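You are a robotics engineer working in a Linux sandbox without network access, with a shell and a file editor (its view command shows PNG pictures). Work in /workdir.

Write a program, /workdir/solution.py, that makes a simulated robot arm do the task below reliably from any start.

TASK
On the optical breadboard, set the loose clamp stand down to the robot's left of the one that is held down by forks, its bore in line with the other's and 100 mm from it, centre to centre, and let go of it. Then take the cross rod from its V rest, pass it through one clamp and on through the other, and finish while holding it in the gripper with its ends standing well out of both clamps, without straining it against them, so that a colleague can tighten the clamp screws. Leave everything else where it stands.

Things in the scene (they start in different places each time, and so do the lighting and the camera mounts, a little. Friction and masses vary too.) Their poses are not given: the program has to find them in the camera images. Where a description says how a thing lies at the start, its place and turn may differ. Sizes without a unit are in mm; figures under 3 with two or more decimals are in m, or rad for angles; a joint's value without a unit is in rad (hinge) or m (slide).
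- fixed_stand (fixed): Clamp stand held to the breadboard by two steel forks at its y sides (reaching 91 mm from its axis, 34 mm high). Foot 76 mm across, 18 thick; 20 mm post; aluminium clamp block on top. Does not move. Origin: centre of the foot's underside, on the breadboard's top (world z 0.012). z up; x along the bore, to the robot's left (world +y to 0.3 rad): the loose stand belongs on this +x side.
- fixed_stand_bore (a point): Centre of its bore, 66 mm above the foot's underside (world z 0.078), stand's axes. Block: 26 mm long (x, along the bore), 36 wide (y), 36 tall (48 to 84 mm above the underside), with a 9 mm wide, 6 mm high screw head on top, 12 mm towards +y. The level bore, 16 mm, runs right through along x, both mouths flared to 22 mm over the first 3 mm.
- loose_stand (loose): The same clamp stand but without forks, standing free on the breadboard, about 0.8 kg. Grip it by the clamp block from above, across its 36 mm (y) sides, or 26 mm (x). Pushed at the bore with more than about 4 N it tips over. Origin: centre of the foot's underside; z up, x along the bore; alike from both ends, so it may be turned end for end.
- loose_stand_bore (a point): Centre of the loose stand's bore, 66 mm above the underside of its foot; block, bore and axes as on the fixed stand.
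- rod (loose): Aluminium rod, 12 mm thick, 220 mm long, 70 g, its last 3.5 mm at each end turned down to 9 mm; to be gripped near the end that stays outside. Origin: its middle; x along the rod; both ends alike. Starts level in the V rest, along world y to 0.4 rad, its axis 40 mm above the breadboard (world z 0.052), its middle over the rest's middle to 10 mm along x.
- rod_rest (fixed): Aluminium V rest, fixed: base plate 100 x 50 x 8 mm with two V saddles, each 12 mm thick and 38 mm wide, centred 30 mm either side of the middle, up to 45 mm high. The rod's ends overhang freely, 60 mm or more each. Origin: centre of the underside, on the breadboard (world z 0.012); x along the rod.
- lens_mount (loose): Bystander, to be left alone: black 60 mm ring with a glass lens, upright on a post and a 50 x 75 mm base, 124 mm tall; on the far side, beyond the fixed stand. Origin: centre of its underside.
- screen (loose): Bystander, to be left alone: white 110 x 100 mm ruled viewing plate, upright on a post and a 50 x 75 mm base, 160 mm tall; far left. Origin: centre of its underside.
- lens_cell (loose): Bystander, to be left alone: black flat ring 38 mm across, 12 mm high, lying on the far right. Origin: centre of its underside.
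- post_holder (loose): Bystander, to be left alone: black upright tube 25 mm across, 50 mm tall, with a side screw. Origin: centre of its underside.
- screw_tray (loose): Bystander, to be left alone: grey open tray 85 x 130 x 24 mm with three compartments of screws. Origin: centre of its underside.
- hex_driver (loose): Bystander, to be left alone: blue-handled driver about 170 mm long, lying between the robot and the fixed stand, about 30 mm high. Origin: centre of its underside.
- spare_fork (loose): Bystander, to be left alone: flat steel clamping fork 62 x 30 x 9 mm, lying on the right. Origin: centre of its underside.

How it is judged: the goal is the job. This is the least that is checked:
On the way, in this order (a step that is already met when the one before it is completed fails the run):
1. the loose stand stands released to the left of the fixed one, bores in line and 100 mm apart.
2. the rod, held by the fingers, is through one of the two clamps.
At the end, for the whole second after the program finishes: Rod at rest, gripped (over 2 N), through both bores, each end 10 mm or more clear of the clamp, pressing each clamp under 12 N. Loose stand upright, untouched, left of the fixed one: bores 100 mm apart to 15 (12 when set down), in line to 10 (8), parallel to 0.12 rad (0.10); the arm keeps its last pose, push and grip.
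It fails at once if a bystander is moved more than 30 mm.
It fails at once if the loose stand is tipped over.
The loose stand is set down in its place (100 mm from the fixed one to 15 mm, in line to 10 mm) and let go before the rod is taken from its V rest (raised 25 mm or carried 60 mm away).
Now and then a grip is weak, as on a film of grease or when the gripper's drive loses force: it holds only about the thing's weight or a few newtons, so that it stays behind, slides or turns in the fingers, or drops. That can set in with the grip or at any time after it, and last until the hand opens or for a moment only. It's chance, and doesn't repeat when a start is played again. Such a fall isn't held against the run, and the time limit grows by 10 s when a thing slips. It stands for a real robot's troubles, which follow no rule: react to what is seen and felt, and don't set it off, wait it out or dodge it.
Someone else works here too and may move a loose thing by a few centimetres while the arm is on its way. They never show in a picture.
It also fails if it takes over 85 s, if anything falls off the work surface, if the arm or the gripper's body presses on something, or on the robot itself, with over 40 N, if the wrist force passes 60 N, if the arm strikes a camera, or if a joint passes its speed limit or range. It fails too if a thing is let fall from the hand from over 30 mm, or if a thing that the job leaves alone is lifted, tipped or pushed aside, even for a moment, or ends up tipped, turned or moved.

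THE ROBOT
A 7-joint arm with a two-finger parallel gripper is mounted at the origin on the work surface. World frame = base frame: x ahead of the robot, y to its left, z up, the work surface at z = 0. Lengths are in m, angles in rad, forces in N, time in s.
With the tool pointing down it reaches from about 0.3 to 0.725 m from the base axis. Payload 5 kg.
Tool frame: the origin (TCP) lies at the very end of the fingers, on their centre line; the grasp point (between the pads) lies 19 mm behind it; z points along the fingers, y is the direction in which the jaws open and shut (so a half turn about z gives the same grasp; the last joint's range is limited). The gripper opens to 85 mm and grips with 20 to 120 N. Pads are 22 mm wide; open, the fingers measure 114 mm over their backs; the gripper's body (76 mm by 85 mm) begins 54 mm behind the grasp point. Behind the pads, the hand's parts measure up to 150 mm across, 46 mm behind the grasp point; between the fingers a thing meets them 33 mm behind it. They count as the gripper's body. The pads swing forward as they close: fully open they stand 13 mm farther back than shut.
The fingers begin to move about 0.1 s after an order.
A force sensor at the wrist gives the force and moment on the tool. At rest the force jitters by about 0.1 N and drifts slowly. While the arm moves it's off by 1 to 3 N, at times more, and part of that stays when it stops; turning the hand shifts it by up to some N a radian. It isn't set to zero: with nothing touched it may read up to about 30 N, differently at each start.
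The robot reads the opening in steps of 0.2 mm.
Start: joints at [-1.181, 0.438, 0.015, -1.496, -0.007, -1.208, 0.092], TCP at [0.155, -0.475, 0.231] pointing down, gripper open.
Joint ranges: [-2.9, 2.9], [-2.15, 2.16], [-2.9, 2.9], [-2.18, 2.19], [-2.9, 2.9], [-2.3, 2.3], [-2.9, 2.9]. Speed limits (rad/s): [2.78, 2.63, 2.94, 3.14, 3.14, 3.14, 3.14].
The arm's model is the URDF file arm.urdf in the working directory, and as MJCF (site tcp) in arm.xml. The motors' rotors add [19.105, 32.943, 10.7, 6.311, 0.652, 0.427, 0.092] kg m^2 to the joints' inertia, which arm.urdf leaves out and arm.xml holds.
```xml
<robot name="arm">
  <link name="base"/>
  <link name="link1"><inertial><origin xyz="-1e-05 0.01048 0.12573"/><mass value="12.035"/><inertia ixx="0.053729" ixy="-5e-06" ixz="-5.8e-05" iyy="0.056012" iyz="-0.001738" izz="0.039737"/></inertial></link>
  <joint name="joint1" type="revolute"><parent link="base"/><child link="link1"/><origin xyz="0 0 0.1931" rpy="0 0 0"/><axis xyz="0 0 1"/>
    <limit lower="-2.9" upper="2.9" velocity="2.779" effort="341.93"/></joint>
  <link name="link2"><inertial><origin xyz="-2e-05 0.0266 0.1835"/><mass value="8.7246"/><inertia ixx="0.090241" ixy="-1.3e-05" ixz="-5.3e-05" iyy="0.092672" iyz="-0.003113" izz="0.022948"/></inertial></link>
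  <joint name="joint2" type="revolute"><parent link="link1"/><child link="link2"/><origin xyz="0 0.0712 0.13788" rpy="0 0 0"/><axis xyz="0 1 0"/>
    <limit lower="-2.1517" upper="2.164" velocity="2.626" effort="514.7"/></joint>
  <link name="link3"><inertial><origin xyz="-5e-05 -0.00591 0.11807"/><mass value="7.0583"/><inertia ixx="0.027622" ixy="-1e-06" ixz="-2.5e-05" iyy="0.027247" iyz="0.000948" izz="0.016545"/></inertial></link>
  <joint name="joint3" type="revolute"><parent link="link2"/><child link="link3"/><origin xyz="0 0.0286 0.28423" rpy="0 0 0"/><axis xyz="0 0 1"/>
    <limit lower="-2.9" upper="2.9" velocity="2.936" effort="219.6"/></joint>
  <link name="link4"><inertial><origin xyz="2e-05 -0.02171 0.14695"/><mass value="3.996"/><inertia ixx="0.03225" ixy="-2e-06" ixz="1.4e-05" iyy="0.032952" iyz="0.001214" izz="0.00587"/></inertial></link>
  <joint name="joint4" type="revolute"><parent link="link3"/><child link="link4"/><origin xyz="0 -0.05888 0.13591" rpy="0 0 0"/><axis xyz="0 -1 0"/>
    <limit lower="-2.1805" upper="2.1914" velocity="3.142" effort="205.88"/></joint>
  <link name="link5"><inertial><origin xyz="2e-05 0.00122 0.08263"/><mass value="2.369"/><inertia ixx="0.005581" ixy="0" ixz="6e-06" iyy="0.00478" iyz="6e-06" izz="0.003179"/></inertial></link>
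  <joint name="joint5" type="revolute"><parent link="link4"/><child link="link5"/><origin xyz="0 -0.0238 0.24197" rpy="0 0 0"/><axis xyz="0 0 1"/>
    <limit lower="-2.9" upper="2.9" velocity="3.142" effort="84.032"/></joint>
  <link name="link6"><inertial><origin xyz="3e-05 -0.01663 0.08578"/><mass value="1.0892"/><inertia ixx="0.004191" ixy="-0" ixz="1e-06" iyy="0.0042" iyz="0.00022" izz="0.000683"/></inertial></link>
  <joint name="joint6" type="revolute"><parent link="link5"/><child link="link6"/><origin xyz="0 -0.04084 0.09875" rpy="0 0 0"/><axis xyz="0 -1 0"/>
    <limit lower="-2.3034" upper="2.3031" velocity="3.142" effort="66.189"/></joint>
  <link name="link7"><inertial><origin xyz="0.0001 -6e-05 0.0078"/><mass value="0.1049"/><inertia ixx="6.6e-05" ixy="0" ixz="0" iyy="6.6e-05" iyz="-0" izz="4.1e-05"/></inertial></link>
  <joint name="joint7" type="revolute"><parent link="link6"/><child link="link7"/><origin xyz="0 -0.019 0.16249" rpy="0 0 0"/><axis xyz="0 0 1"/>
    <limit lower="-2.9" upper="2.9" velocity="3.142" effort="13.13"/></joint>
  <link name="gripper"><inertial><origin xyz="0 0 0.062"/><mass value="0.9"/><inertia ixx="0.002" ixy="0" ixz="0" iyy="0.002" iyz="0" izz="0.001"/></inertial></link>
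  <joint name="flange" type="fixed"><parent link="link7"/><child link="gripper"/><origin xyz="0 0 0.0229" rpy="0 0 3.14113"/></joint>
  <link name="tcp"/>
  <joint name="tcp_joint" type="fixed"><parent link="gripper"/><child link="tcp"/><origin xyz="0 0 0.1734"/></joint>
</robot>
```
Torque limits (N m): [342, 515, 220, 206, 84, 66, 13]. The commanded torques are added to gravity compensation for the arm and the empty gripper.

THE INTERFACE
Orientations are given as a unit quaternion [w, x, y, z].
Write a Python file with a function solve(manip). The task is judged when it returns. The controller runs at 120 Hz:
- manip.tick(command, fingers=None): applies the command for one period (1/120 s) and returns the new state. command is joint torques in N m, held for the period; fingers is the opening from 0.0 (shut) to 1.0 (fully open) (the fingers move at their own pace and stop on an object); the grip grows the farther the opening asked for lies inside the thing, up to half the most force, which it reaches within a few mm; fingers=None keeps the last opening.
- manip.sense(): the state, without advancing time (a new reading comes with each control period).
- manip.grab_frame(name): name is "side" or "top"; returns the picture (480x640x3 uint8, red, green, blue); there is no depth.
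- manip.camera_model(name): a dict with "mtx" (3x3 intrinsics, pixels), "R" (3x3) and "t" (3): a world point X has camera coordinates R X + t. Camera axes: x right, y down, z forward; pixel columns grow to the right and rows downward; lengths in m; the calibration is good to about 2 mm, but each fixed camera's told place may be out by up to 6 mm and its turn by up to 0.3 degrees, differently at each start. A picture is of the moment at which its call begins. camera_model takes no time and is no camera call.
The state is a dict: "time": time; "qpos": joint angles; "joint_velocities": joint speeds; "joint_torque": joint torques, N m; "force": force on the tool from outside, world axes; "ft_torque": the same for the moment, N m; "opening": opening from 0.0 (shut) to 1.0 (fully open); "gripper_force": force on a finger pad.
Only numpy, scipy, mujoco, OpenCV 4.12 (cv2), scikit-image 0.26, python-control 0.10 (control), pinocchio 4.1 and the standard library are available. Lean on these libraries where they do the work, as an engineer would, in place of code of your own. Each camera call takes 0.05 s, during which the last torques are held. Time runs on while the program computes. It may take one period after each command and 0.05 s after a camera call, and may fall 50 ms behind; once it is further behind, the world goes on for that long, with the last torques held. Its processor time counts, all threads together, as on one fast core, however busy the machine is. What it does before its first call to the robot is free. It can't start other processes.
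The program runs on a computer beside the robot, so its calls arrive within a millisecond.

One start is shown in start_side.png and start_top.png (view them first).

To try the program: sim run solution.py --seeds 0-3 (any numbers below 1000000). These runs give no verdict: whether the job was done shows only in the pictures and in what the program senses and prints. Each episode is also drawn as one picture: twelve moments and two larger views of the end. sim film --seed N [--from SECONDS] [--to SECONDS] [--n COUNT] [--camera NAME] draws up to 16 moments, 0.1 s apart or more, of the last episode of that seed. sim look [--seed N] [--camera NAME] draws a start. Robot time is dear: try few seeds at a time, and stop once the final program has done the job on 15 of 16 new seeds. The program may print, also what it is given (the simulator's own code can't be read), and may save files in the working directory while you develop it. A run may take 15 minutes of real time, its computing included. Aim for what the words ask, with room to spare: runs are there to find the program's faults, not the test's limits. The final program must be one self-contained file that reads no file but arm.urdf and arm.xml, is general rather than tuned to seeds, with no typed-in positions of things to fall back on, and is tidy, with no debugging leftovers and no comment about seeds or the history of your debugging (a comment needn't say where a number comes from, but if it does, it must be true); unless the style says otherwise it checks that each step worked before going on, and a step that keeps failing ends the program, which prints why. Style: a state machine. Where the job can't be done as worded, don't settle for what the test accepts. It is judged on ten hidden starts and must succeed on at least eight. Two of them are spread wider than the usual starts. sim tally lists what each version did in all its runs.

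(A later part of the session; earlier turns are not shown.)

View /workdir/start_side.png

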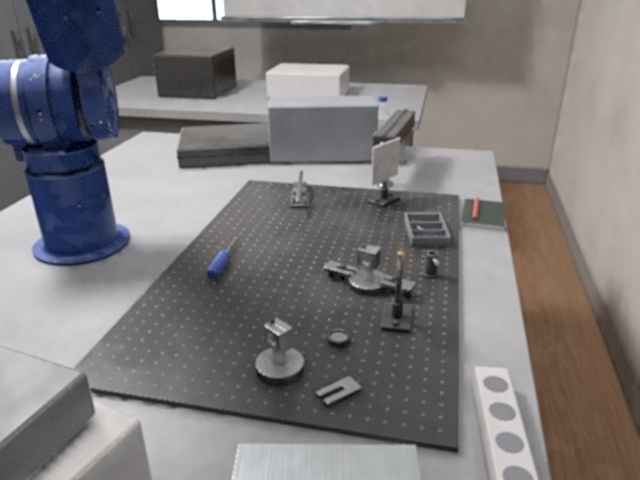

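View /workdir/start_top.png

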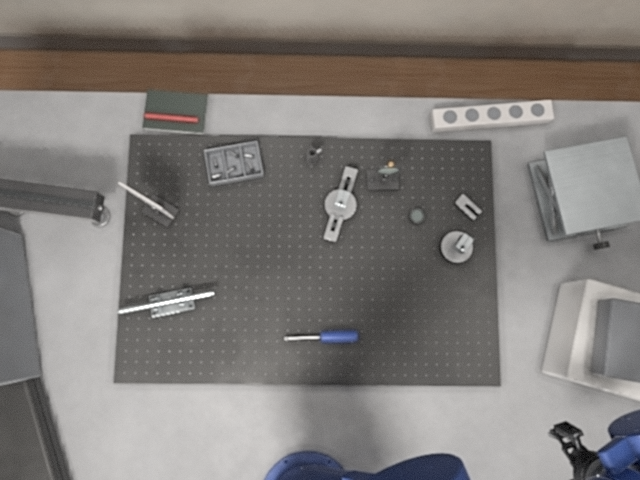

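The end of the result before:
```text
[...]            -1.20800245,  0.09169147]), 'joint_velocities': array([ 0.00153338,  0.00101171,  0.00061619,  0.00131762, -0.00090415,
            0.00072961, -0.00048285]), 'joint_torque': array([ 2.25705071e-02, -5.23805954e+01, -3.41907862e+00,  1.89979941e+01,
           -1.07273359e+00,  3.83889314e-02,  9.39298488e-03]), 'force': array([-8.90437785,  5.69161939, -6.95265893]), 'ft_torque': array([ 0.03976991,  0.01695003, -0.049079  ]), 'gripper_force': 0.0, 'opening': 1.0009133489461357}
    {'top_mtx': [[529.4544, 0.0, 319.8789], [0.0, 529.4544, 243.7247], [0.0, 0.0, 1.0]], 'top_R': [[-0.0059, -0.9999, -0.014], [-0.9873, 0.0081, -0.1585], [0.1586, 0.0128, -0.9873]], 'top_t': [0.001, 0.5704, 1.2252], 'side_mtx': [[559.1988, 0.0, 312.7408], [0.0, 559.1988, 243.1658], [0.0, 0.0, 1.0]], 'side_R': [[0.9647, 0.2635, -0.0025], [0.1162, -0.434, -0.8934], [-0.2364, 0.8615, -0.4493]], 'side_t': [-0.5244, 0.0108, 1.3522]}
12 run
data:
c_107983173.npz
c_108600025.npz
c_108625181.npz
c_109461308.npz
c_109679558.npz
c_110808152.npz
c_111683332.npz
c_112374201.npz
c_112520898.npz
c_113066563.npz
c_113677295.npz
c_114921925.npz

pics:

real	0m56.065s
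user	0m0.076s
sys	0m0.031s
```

```bash
cd /workdir; i=0; for n in 113066563 112520898 111683332 108625181 112374201 109679558 113677295 110808152 108600025 109461308 107983173 114921925; do mv data/c_$n.npz data/s$i.npz; i=$((i+1)); done
cat > dev/rect.py <<'E'
import numpy as np,cv2
def rect(img,d,n,z,x0=0.2,x1=0.85,y0=-0.52,y1=0.52,res=0.0016):
    xs=np.arange(x1,x0,-res);ys=np.arange(y1,y0,-res)
    X,Y=np.meshgrid(xs,ys,indexing='ij')
    P=np.stack([X,Y,np.full_like(X,z)],-1)@d[n+'_R'].T+d[n+'_t']
    p=P@d[n+'_mtx'].T
    return cv2.remap(img,(p[...,0]/p[...,2]).astype('f4'),(p[...,1]/p[...,2]).astype('f4'),cv2.INTER_CUBIC)
if __name__=='__main__':
    T=[];S=[]
    for i in range(12):
        d=np.load(f'data/s{i}.npz')
        T.append(rect(d['top'].mean(0).astype('u1'),d,'top',0.012)[...,::-1])
        S.append(d['side'].mean(0).astype('u1')[110:450,60:500,::-1])
        print(d['top'].astype(float).std(0,ddof=1).mean(), -d['top_R'].T@d['top_t'], -d['side_R'].T@d['side_t'])
    cv2.imwrite('/tmp/a.png',np.vstack([np.hstack(T[i:i+3]) for i in range(0,12,3)]))
    cv2.imwrite('/tmp/b.png',np.vstack([np.hstack(S[i:i+4]) for i in range(0,12,4)]))
E
python dev/rect.py
```

View /tmp/a.png

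View /tmp/b.png

```text
1.8725861153631824 [ 0.37940198 -0.02172984  1.26844767] [ 0.8176443  -1.02005926  0.57333042]
1.87303184973798 [ 0.36189596 -0.01115729  1.28950707] [ 0.817211   -1.00573035  0.58774877]
1.8859764534765817 [0.37332536 0.00579802 1.29481647] [ 0.81348445 -1.0017991   0.60950542]
1.9443534611559086 [ 0.38635508 -0.01100023  1.2957268 ] [ 0.79719074 -0.99620491  0.57402598]
1.8814716214933367 [ 0.36295203 -0.02426019  1.29289593] [ 0.8328442  -1.03287347  0.60229157]
1.9176797267714045 [3.71849249e-01 6.85811580e-04 1.28056879e+00] [ 0.80023613 -1.00904134  0.59319385]
1.8703122131717893 [ 0.39901587 -0.02531199  1.28297768] [ 0.81779632 -1.01949718  0.58659193]
1.897594589357698 [ 0.35869225 -0.02058437  1.27352331] [ 0.79920344 -1.02431865  0.59376611]
1.9741284432890582 [ 0.39384884 -0.00269339  1.2853826 ] [ 0.83224015 -1.01840698  0.61193392]
1.9175615655143716 [ 0.37226189 -0.0118529   1.29419905] [ 0.8307577  -1.00352832  0.5960004 ]
1.9445865933129614 [ 0.3987027  -0.02087476  1.29979084] [ 0.83470957 -1.00121087  0.61233045]
1.855219785517875 [ 0.36885757 -0.01929997  1.30006163] [ 0.82438984 -1.02214212  0.61588329]
```

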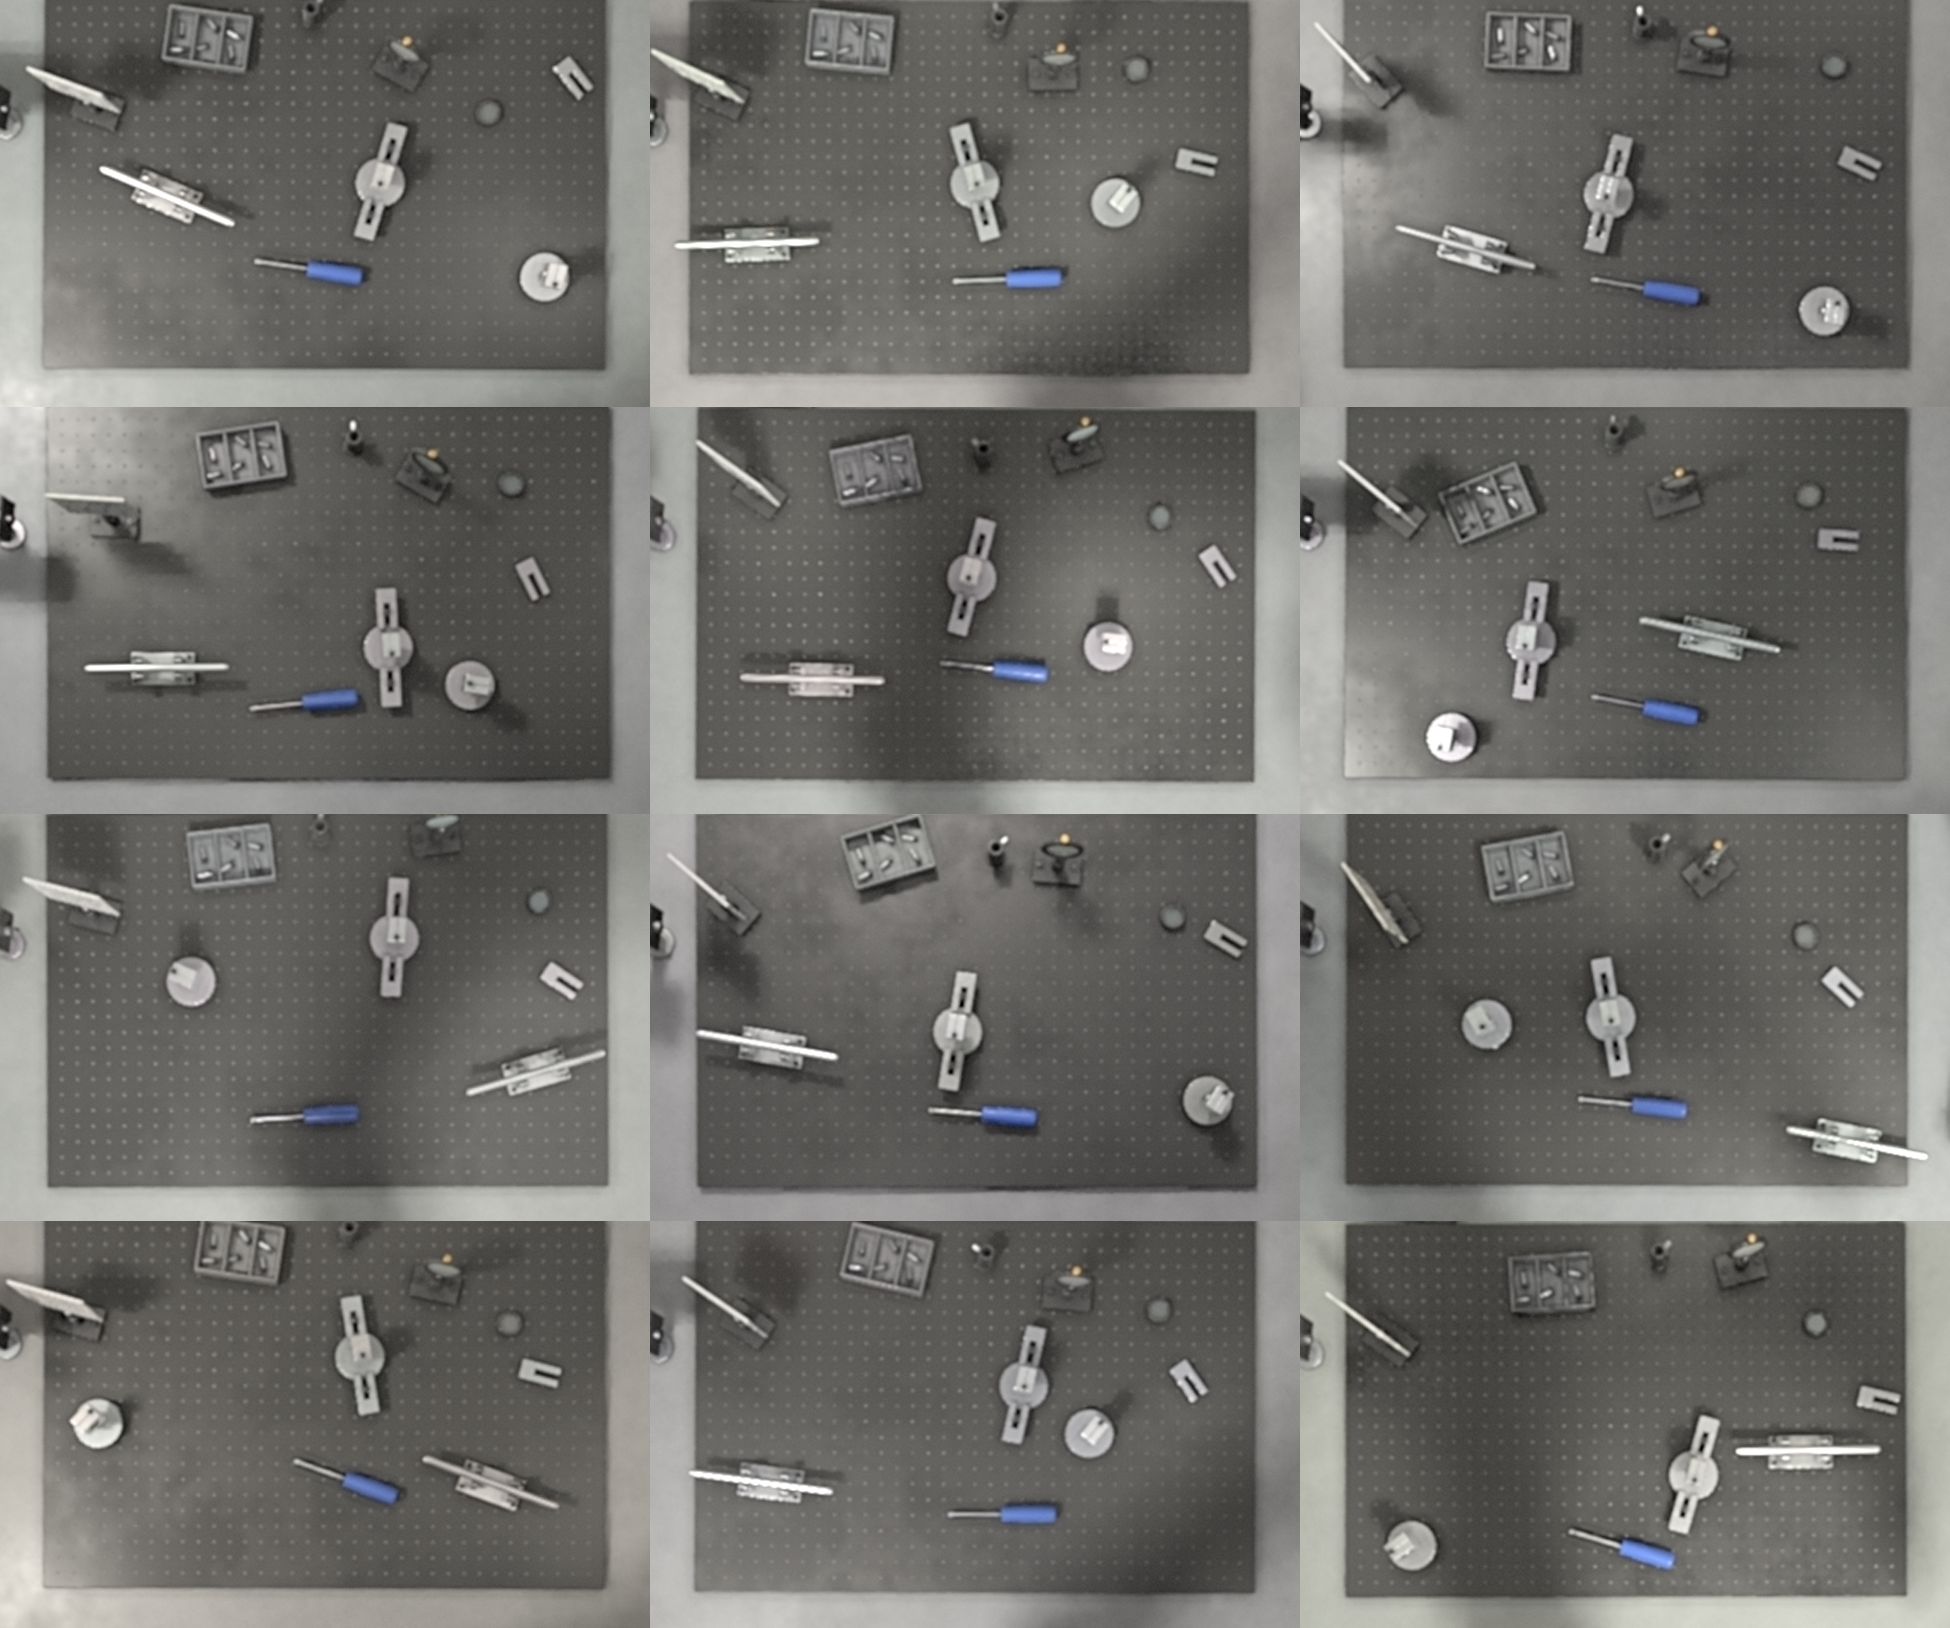

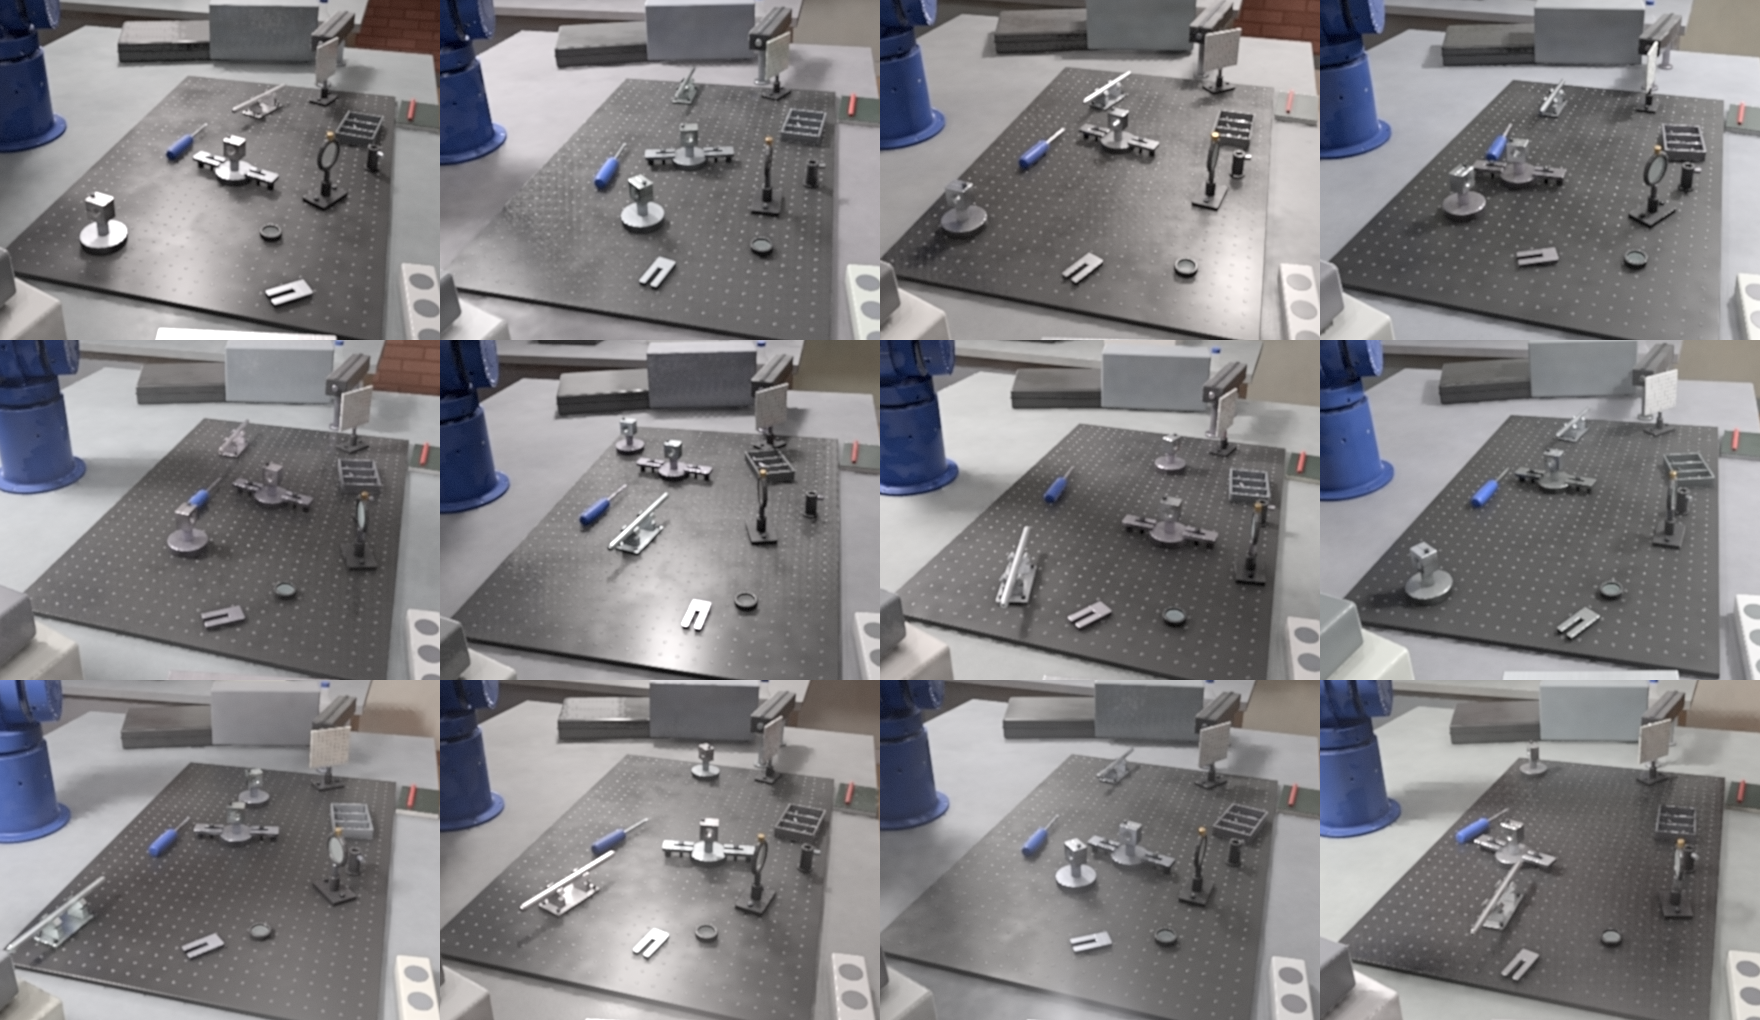

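```bash
cd /workdir; cat > dev/zoom.py <<'E'
import numpy as np,cv2,sys
sys.path.insert(0,'dev')
from rect import rect
L=[(545,276),(1115,202),(1824,311),(470,686),(1108,646),(1451,736),(191,981),(1208,1100),(1487,1024),(98,1423),(1089,1433),(1412,1545)]
F=[(380,184),(975,183),(1608,194),(388,647),(972,577),(1531,641),(394,938),(958,1031),(1611,1017),(360,1356),(1024,1385),(1694,1474)]
def w(p): return np.array([0.85-(p[1]%407)*.0016,0.52-(p[0]%650)*.0016])
def crop(d,n,P,h,s):
    p=d[n+'_mtx']@(d[n+'_R']@P+d[n+'_t']);p=p[:2]/p[2]
    im=cv2.getRectSubPix(d[n].mean(0).astype('f4'),(2*h,2*h),tuple(p))
    return cv2.resize(im,None,fx=s,fy=s,interpolation=cv2.INTER_CUBIC).clip(0,255).astype('u1')[...,::-1]
A=[];B=[];C=[]
for i in range(12):
    d=np.load(f'data/s{i}.npz')
    A.append(crop(d,'top',np.r_[w(L[i]),0.04],26,6));B.append(crop(d,'side',np.r_[w(L[i]),0.05],39,4))
    C.append(crop(d,'top',np.r_[w(F[i]),0.03],48,5))
cv2.imwrite('/tmp/a.png',np.vstack([np.hstack(A[:6]),np.hstack(B[:6]),np.hstack(A[6:]),np.hstack(B[6:])]))
cv2.imwrite('/tmp/b.png',np.vstack([np.hstack(C[i:i+4]) for i in (0,4,8)]))
E
python dev/zoom.py; MUJOCO_GL=osmesa python -c "
import mujoco
m=mujoco.MjModel.from_xml_path('arm.xml');r=mujoco.Renderer(m)" 2>&1 | tail -1
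```

View /tmp/a.png

View /tmp/b.png

```text
AttributeError: 'NoneType' object has no attribute 'glGetError'
```

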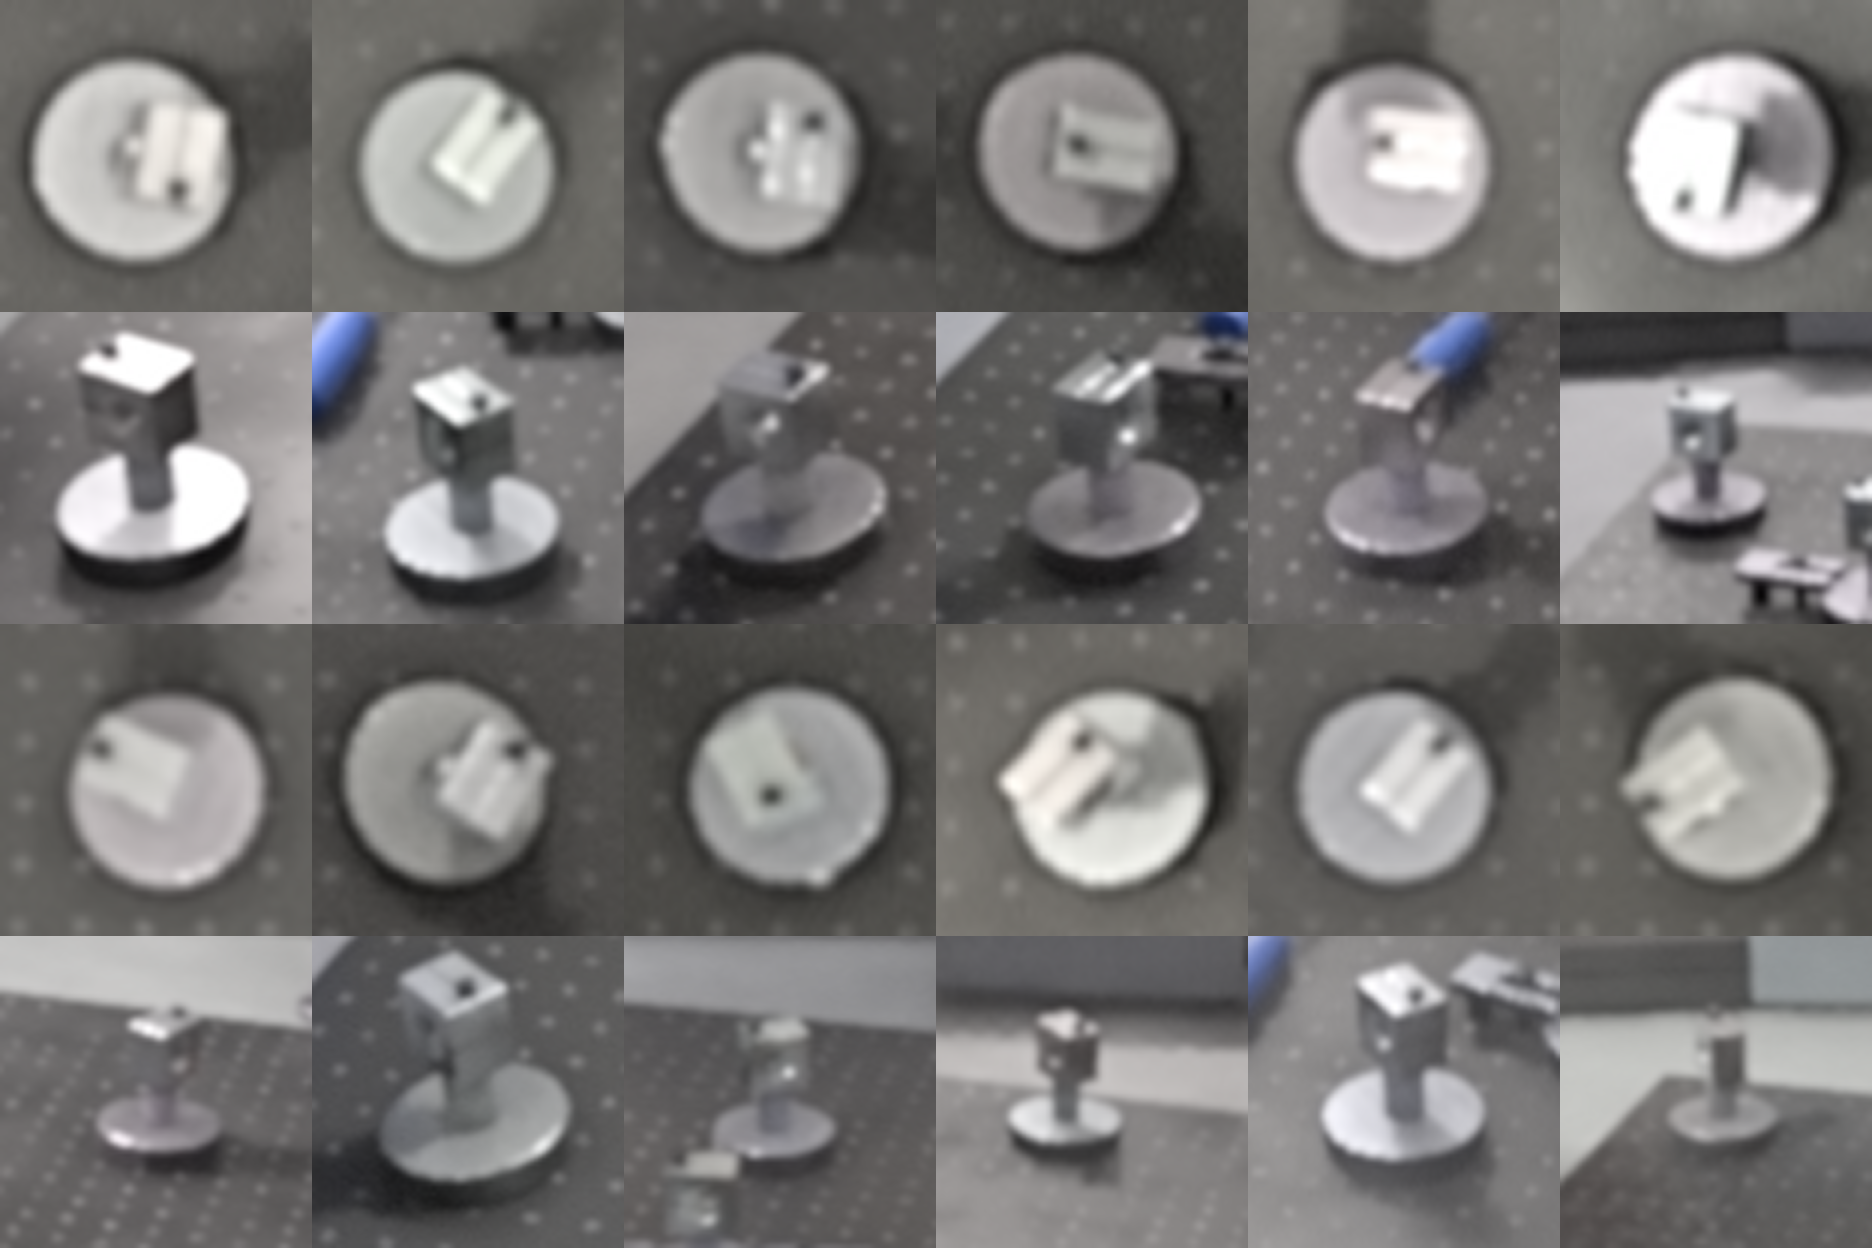

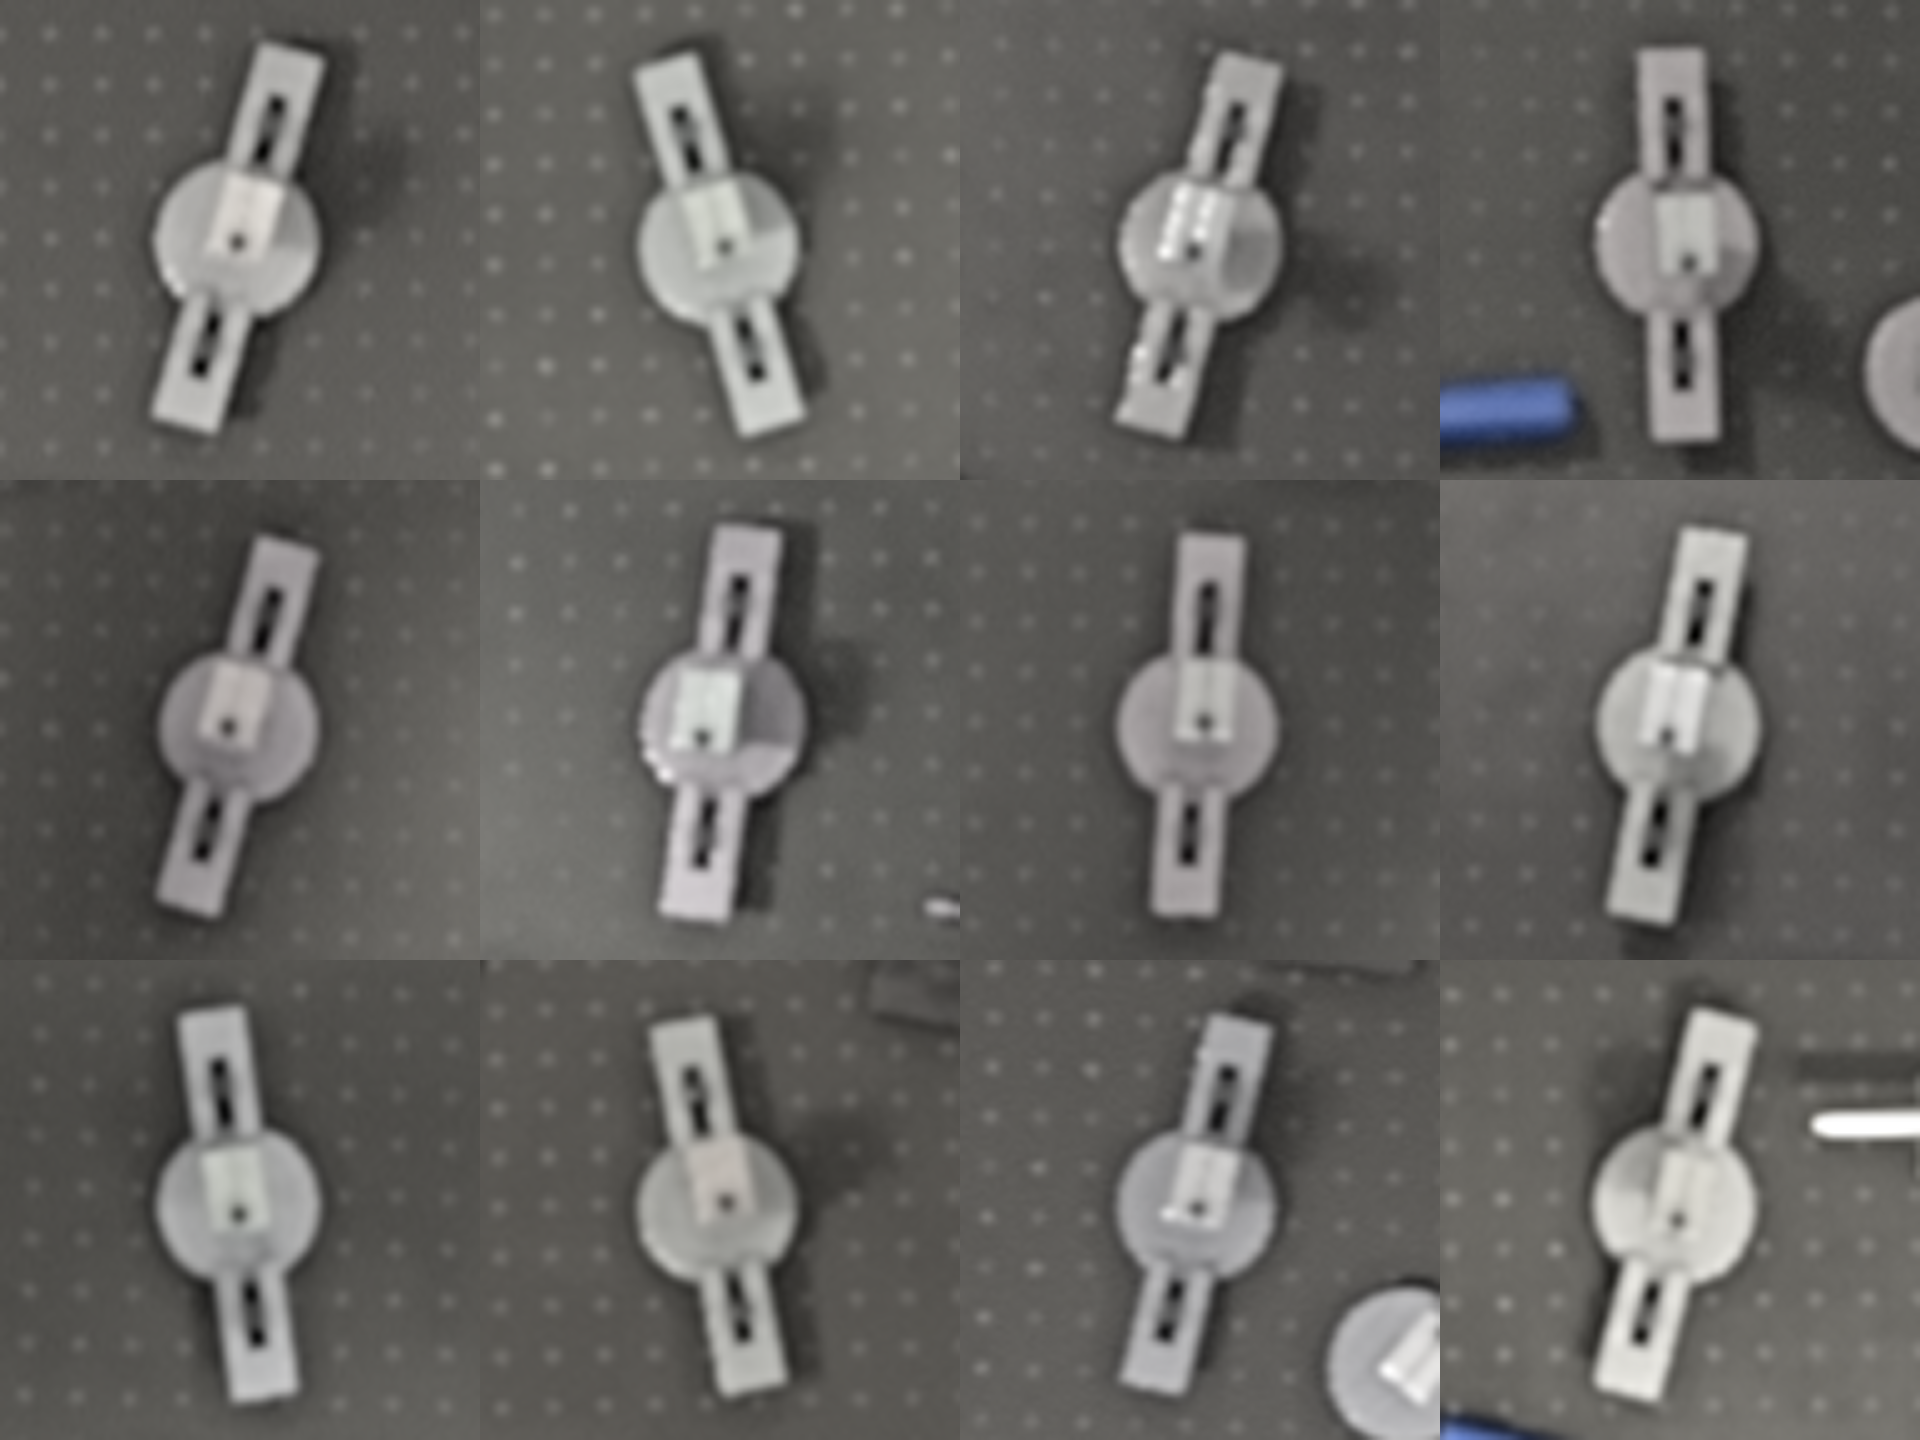

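```bash
cd /workdir; cat > dev/vis.py <<'E'
import cv2
import numpy as np
from scipy.ndimage import map_coordinates
from scipy.optimize import least_squares

BOARD_Z = 0.012
FOOT_R, FOOT_TOP = 0.038, BOARD_Z + 0.018
FORK_REACH, FORK_HALF, FORK_TOP = 0.091, 0.015, BOARD_Z + 0.026
BLOCK_TOP = BOARD_Z + 0.084
ROD_LEN, ROD_R, ROD_REST_Z = 0.220, 0.006, 0.052

def unit(a):
    return np.array([np.cos(a), np.sin(a), 0.0])

class View:
    def __init__(self, rgb, K, R, t):
        self.rgb = rgb
        self.grey = np.log(rgb.mean(axis=2) + 10.0).astype(np.float32)
        self.K, self.R, self.t = K, R, t
        self.centre = -R.T @ t
    def project(self, pts):
        p = (np.asarray(pts) @ self.R.T + self.t) @ self.K.T
        return p[..., :2] / p[..., 2:]
    def sample(self, pts, order=3):
        uv = self.project(pts).astype(np.float32)
        flat = uv.reshape(-1, uv.shape[-2], 2)
        return cv2.remap(self.grey, flat, None, cv2.INTER_CUBIC, borderMode=cv2.BORDER_REPLICATE).reshape(uv.shape[:-1])
    def plan(self, centre, half, z, yaw=0.0, step=0.002):
        u = np.arange(-half[0], half[0] + step / 2, step)
        v = np.arange(-half[1], half[1] + step / 2, step)
        pts = np.array([centre[0], centre[1], z]) + u[:, None, None] * unit(yaw) + v[None, :, None] * unit(yaw + np.pi / 2)
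        return self.sample(pts), pts
    def edges(self, pts, normals, reach=0.005):
        s = np.arange(-reach - 0.001, reach + 0.00101, 0.00025)
        prof = self.sample(pts[:, None] + s[None, :, None] * normals[:, None])
        prof = np.exp(prof)
        fall = (prof[:, :-8] - prof[:, 8:])
        k = fall.argmax(axis=1)
        peak = fall[np.arange(len(k)), k]
        w = np.maximum(fall - 0.6 * peak[:, None], 0) + 1e-9
        w *= np.abs(np.arange(fall.shape[1]) - k[:, None]) <= 10
        off = (w * s[4:-4]).sum(1) / w.sum(1)
        strength = peak / prof.mean(axis=1)
        return off, np.where((k > 0) & (k < fall.shape[1] - 1), strength, 0.0)

def disc_outline(n=60):
    a = np.linspace(0, 2 * np.pi, n, endpoint=False)
    nrm = np.c_[np.cos(a), np.sin(a), np.zeros(n)]
    return FOOT_R * nrm + [0, 0, FOOT_TOP], nrm

def fork_outline():
    P, N = [], []
    for e in (-1, 1):
        for s in (-1, 1):
            for y in np.linspace(0.044, 0.086, 15):
                P.append([s * FORK_HALF, e * y, FORK_TOP]); N.append([s, 0, 0])
        for x in np.linspace(-0.01, 0.01, 7):
            P.append([x, e * FORK_REACH, FORK_TOP]); N.append([0, e, 0])
    return np.array(P), np.array(N, float)

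def rz(a):
    c, s = np.cos(a), np.sin(a)
    return np.array([[c, -s, 0], [s, c, 0], [0, 0, 1]])

def fit_outline(view, outline, pose, turn=True):
    P, N = outline
    pose = np.array(pose, float)
    for reach in (0.006, 0.004, 0.004):
        R = rz(pose[2])
        arm, nrm = P @ R.T, N @ R.T
        off, strength = view.edges(arm + [pose[0], pose[1], 0], nrm, reach)
        A = np.c_[nrm[:, :2], (arm[:, 0] * nrm[:, 1] - arm[:, 1] * nrm[:, 0]) * turn, np.ones(len(P))]
        w0 = np.clip(strength / 0.15, 0, 1) ** 2
        w = w0
        for _ in range(5):
            x = np.linalg.solve(A.T @ (w[:, None] * A) + np.diag([1e-3,1e-3,1e-6,1e-1]), A.T @ (w * off))
            res = off - A @ x
            w = w0 / (1 + (res / 0.0005) ** 2)
        pose += x[:3]
    return pose, np.mean((np.abs(res) < 0.0012) & (strength > 0.06)), x[3], res

def find_discs(view, centre, half, n):
    img, pts = view.plan(centre, half, FOOT_TOP)
    gx, gy = cv2.Sobel(img, -1, 0, 1) / 8, cv2.Sobel(img, -1, 1, 0) / 8
    mag = np.hypot(gx, gy) + 0.03
    i = np.arange(-22, 23) * 0.002
    X, Y = np.meshgrid(i, i, indexing="ij")
    r = np.hypot(X, Y) + 1e-9
    ring = np.exp(-0.5 * ((r - FOOT_R) / 0.0015) ** 2); ring /= ring.sum()
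    score = -cv2.filter2D(gx / mag, -1, ring * X / r) - cv2.filter2D(gy / mag, -1, ring * Y / r)
    out = []
    for _ in range(n):
        k = np.unravel_index(score.argmax(), score.shape)
        out.append((pts[k][:2], score[k]))
        score[np.linalg.norm(pts - pts[k], axis=2) < 0.06] = -1
    return out

def fork_turn(view, xy):
    P, N = fork_outline()
    yaws = np.pi / 2 + np.arange(-0.8, 0.8, 0.02)
    Rs = np.array([rz(a) for a in yaws]).transpose(0, 2, 1)
    pts, nrm = P @ Rs + [xy[0], xy[1], 0], N @ Rs
    score = np.tanh((view.sample(pts - 0.003 * nrm) - view.sample(pts + 0.003 * nrm)) / 0.15).mean(1)
    return yaws[score.argmax()], score.max()

def block_turn(view, xy):
    yaws = np.arange(0, 2 * np.pi, 0.025)
    Rs = np.array([rz(a) for a in yaws]).transpose(0, 2, 1)
    o = np.array([xy[0], xy[1], 0])
    a = np.linspace(0, 2 * np.pi, 12, endpoint=False)
    ring = np.c_[np.cos(a), np.sin(a), 0 * a]
    head = np.array([0, 0.012, BLOCK_TOP + 0.004])
    dark = view.sample((head + 0.0055 * ring) @ Rs + o).mean(1) - view.sample((head + 0.0012 * ring) @ Rs + o).mean(1)
    P, N = [], []
    for s in (-1, 1):
        P += [[s * 0.013, y, BLOCK_TOP] for y in np.linspace(-0.015, 0.015, 11)]; N += [[s, 0, 0]] * 11
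        P += [[x, s * 0.018, BLOCK_TOP] for x in np.linspace(-0.010, 0.010, 8)]; N += [[0, s, 0]] * 8
    pts, nrm = np.array(P) @ Rs + o, np.array(N, float) @ Rs
    edge = np.tanh((view.sample(pts - 0.0015 * nrm) - view.sample(pts + 0.0015 * nrm)) / 0.1).mean(1)
    k0 = dark.argmax()
    k = (dark / max(dark.max(), 0.1) + 2 * edge).argmax()
    return yaws[k], yaws[k0], yaws[edge.argmax()], dark.max(), edge.max()

def find_rod(view, centre, half, z, yaws):
    best = (-1, None)
    L = int(ROD_LEN / 0.002) - 5
    for yaw in yaws:
        img, pts = view.plan(centre, half, z, yaw)
        img = cv2.blur(img, (3, 3))
        ridge = np.zeros_like(img)
        ridge[:, 5:-5] = img[:, 5:-5] - np.maximum(img[:, :-10], img[:, 10:])
        score = cv2.blur(np.clip(ridge / 0.2, -0.3, 1), (1, L), borderType=cv2.BORDER_CONSTANT)
        k = np.unravel_index(score.argmax(), score.shape)
        if score[k] > best[0]:
            best = (score[k], np.r_[pts[k][:2], yaw])
    return best

def rod_outline(z):
    P, N = [], []
    for s in (-1, 1):
        for x in np.r_[np.linspace(-0.103, -0.058, 16), np.linspace(0.058, 0.103, 16)]:
            P.append([x, s * ROD_R, z]); N.append([0, s, 0])
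        for y in (-0.001, 0, 0.001):
            P.append([s * (ROD_LEN / 2 - 0.001), y, z]); N.append([s, 0, 0])
    return np.array(P), np.array(N, float)

if __name__ == "__main__":
    import time
    np.set_printoptions(precision=4, suppress=True, linewidth=200)
    for i in range(12):
        d = np.load(f"data/s{i}.npz")
        t0 = time.time()
        v = View(d["top"].astype("f4").mean(0), d["top_mtx"], d["top_R"], d["top_t"])
        ds = find_discs(v, (0.5, 0), (0.32, 0.56), 3)
        print(i, [round(float(s), 2) for _, s in ds])
        for xy, s in ds[:2]:
            yaw, fs = fork_turn(v, xy)
            p, q, g, res = fit_outline(v, disc_outline(), [*xy, 0], False)
            if fs > 0.5:
                p2, q2, g2, res = fit_outline(v, fork_outline(), [*xy, yaw])
                print("  fixed", p, round(q,2), round(g*1e3,2), "|", p2, round(q2,2), round(g2*1e3,2), round(fs,2), (p2-p)[:2]*1e3, res[:15].mean()*1e3,res[30:37].mean()*1e3, np.array(block_turn(v,p)))
            else:
                print("  loose", p, round(q,2), round(g*1e3,2), round(fs,2), np.array(block_turn(v, p)))
        t1=time.time()
        s, p = find_rod(v, (0.5, 0), (0.58, 0.35), ROD_REST_Z, np.pi / 2 + np.arange(-0.6, 0.61, 0.04))
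        p2, q, g, res = fit_outline(v, rod_outline(ROD_REST_Z), p)
        print("  rod", round(s,2), p, p2, q, round(g*1e3,2), res[32:35]*1e3,res[-3:]*1e3, round(t1-t0,3), round(time.time() - t1,3))
E
python dev/vis.py
```

```text
0 [0.88, 0.68, 0.32]
  loose [ 0.4069 -0.3459  0.    ] 0.95 0.08 0.1 [1.375  1.375  1.375  0.5978 0.7303]
  fixed [ 0.5557 -0.0866  0.    ] 0.77 0.61 | [ 0.5564 -0.087   1.2777] 0.95 1.16 0.97 [ 0.7123 -0.4636] -0.13509233958778188 1.0647461055284375 [1.275  1.275  1.275  0.6567 0.7884]
  rod 0.99 [0.528  0.2357 1.1708] [0.5296 0.2409 1.1696] 0.9428571428571428 -0.64 [ 0.1789  0.0941 -0.4186] [ 3.7262 -3.2674  2.5029] 0.468 1.108
1 [0.86, 0.66, 0.33]
  loose [ 0.5237 -0.2211  0.    ] 0.97 -0.05 0.12 [4.025  4.     4.05   0.445  0.8744]
  fixed [0.5539 0.0009 0.    ] 0.73 0.45 | [0.5547 0.0007 1.841 ] 1.0 1.17 1.0 [ 0.8045 -0.2061] -0.1005812064669103 0.6146498872126922 [1.875  1.9    1.85   0.5033 0.7313]
  rod 1.0 [0.4601 0.3467 1.6108] [0.4578 0.3501 1.5995] 0.8857142857142857 -1.11 [-0.0548  0.0189  0.0354] [4.9696 5.0584 4.951 ] 0.356 1.167
2 [0.89, 0.64, 0.4]
  loose [ 0.3536 -0.3137  0.    ] 0.92 0.23 0.09 [4.575  4.525  4.575  0.6209 0.6587]
  fixed [0.5372 0.0264 0.    ] 0.73 0.72 | [0.5375 0.0264 1.3248] 0.99 1.62 1.0 [ 0.3321 -0.0255] -0.11431826590694388 0.350025390017267 [1.35   1.4    4.45   0.6287 0.748 ]
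  rod 0.85 [0.4507 0.241  1.2908] [0.4515 0.2435 1.291 ] 0.7428571428571429 -2.17 [ 0.0761  0.0642 -0.1498] [5.4498 5.8921 6.0846] 0.357 1.065
3 [0.88, 0.64, 0.44]
  loose [ 0.4051 -0.2281  0.    ] 0.98 0.35 0.07 [6.125  6.15   2.975  0.5756 0.8818]
  fixed [ 0.4646 -0.0991  0.    ] 0.77 0.46 | [ 0.4642 -0.0994  1.6206] 1.0 1.22 1.0 [-0.4329 -0.336 ] -0.13580703470955913 0.7731252751823454 [1.65   1.65   1.65   0.4375 0.7797]
  rod 0.98 [0.434  0.254  1.5708] [0.4328 0.2579 1.5801] 0.9571428571428572 -1.43 [-0.1727  0.0166  0.1499] [5.0202 5.0006 5.0131] 0.384 1.101
4 [0.87, 0.67, 0.35]
  loose [ 0.4659 -0.2096  0.    ] 1.0 0.06 0.11 [6.175  6.175  3.075  0.4454 0.8032]
  fixed [0.5745 0.0053 0.    ] 0.8 0.21 | [0.5747 0.0054 1.3141] 1.0 0.94 1.0 [0.1488 0.0387] -0.10779866365173202 0.7287433113501579 [1.3    1.3    1.3    0.6893 0.824 ]
  rod 0.99 [0.414  0.244  1.5708] [0.4133 0.2485 1.5473] 0.9285714285714286 -0.79 [ 0.041  -0.0409 -0.0002] [4.6665 4.6361 4.6262] 0.346 1.208
5 [0.87, 0.63, 0.39]
  loose [0.3228 0.2746 0.    ] 1.0 0.25 0.03 [1.425  1.45   1.325  0.576  0.4397]
  fixed [0.4742 0.1488 0.    ] 0.72 0.37 | [0.4746 0.1485 1.4371] 1.0 1.19 1.0 [ 0.4    -0.2753] -0.156731865522258 0.19114581535071296 [1.475  1.5    1.425  0.63   0.8272]
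  rod 0.88 [ 0.4828 -0.1353  1.3708] [ 0.4828 -0.1307  1.3524] 0.9 -1.11 [2.996  3.0576 2.7819] [3.0652 2.9826 3.0447] 0.36 1.18
6 [0.85, 0.71, 0.29]
  loose [0.5801 0.2116 0.    ] 0.98 0.5 0.12 [5.875  5.875  2.725  0.4846 0.7657]
  fixed [ 0.6481 -0.109   0.    ] 0.78 0.39 | [ 0.6482 -0.109   1.4989] 0.86 0.94 1.0 [0.1273 0.0193] -0.047552895419414605 1.3800273741687203 [1.475  1.475  1.5    0.6138 0.8639]
  rod 0.75 [ 0.4368 -0.3307  1.8908] [ 0.4362 -0.3306  1.8541] 0.9571428571428572 -1.47 [ 0.085   0.0741 -0.1738] [4.5724 4.3837 4.6989] 0.323 1.081
7 [0.85, 0.67, 0.4]
  loose [ 0.3915 -0.3664  0.    ] 0.95 0.26 0.12 [4.125  4.125  1.     0.6801 0.8339]
  fixed [0.5005 0.0279 0.    ] 0.8 0.34 | [0.5005 0.0277 1.4098] 0.93 1.11 1.0 [ 0.0164 -0.1737] -0.16854025583266563 1.0606087232288044 [1.425  1.425  1.425  0.521  0.8313]
  rod 1.0 [0.4761 0.315  1.3708] [0.4772 0.3194 1.3949] 0.9571428571428572 -1.02 [-0.2209  0.0216  0.4324] [3.2598 3.8201 3.9673] 0.338 1.134
8 [0.87, 0.67, 0.36]
  loose [0.5125 0.2186 0.    ] 0.95 0.65 0.06 [2.075  2.075  2.1    0.7208 0.6626]
  fixed [0.5231 0.023  0.    ] 0.83 0.64 | [0.5233 0.0232 1.741 ] 0.91 1.13 1.0 [0.2259 0.1893] -0.027064544321902615 1.2148088596490794 [1.725  1.725  4.875  0.7211 0.7576]
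  rod 0.9 [ 0.3261 -0.3647  1.3708] [ 0.3254 -0.3622  1.3724] 0.8714285714285714 -1.08 [ 0.0226  0.0442 -0.0676] [4.7478 4.6722 4.5795] 0.35 1.073
9 [0.84, 0.67, 0.32]
  loose [0.5244 0.3585 0.    ] 0.9 0.45 0.21 [3.95   3.95   3.9    0.5448 0.7163]
  fixed [ 0.6298 -0.0545  0.    ] 0.77 0.79 | [ 0.6308 -0.0544  1.733 ] 1.0 1.42 0.98 [1.0178 0.0577] -0.13488696042858322 0.3506926357605952 [1.75   1.75   4.875  0.5506 0.7105]
  rod 0.79 [ 0.4285 -0.2637  1.2108] [ 0.4293 -0.2607  1.2189] 0.9571428571428572 -1.65 [ 0.017   0.0734 -0.0919] [5.0773 5.4884 5.5817] 0.348 0.994
10 [0.87, 0.68, 0.29]
  loose [ 0.5088 -0.1798  0.    ] 1.0 0.04 0.12 [4.05   4.025  4.075  0.4461 0.8419]
  fixed [ 0.5846 -0.0764  0.    ] 0.75 0.13 | [ 0.5849 -0.0767  1.3582] 0.97 0.96 1.0 [ 0.3274 -0.3343] -0.10960112134334897 0.9191692780960512 [1.35   1.375  1.35   0.5308 0.8911]
  rod 1.0 [0.4309 0.3252 1.4108] [0.4307 0.3283 1.4386] 0.9571428571428572 -1.05 [-0.0506  0.0632 -0.0121] [4.8624 4.8163 4.7278] 0.297 0.887
11 [0.83, 0.68, 0.32]
  loose [0.3318 0.337  0.    ] 0.95 0.56 0.06 [0.575  0.55   0.625  0.4357 0.8785]
  fixed [ 0.4429 -0.1079  0.    ] 0.8 0.67 | [ 0.4434 -0.1079  1.2909] 0.99 1.43 1.0 [0.4747 0.0301] -0.08496720713573971 0.920942547946857 [1.3    1.275  4.5    0.5338 0.4588]
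  rod 0.98 [ 0.48   -0.292   1.5708] [ 0.4796 -0.2869  1.5817] 0.8285714285714286 -0.49 [ 0.1307  0.0044 -0.1362] [4.3093 4.3486 4.3095] 0.297 0.846
```

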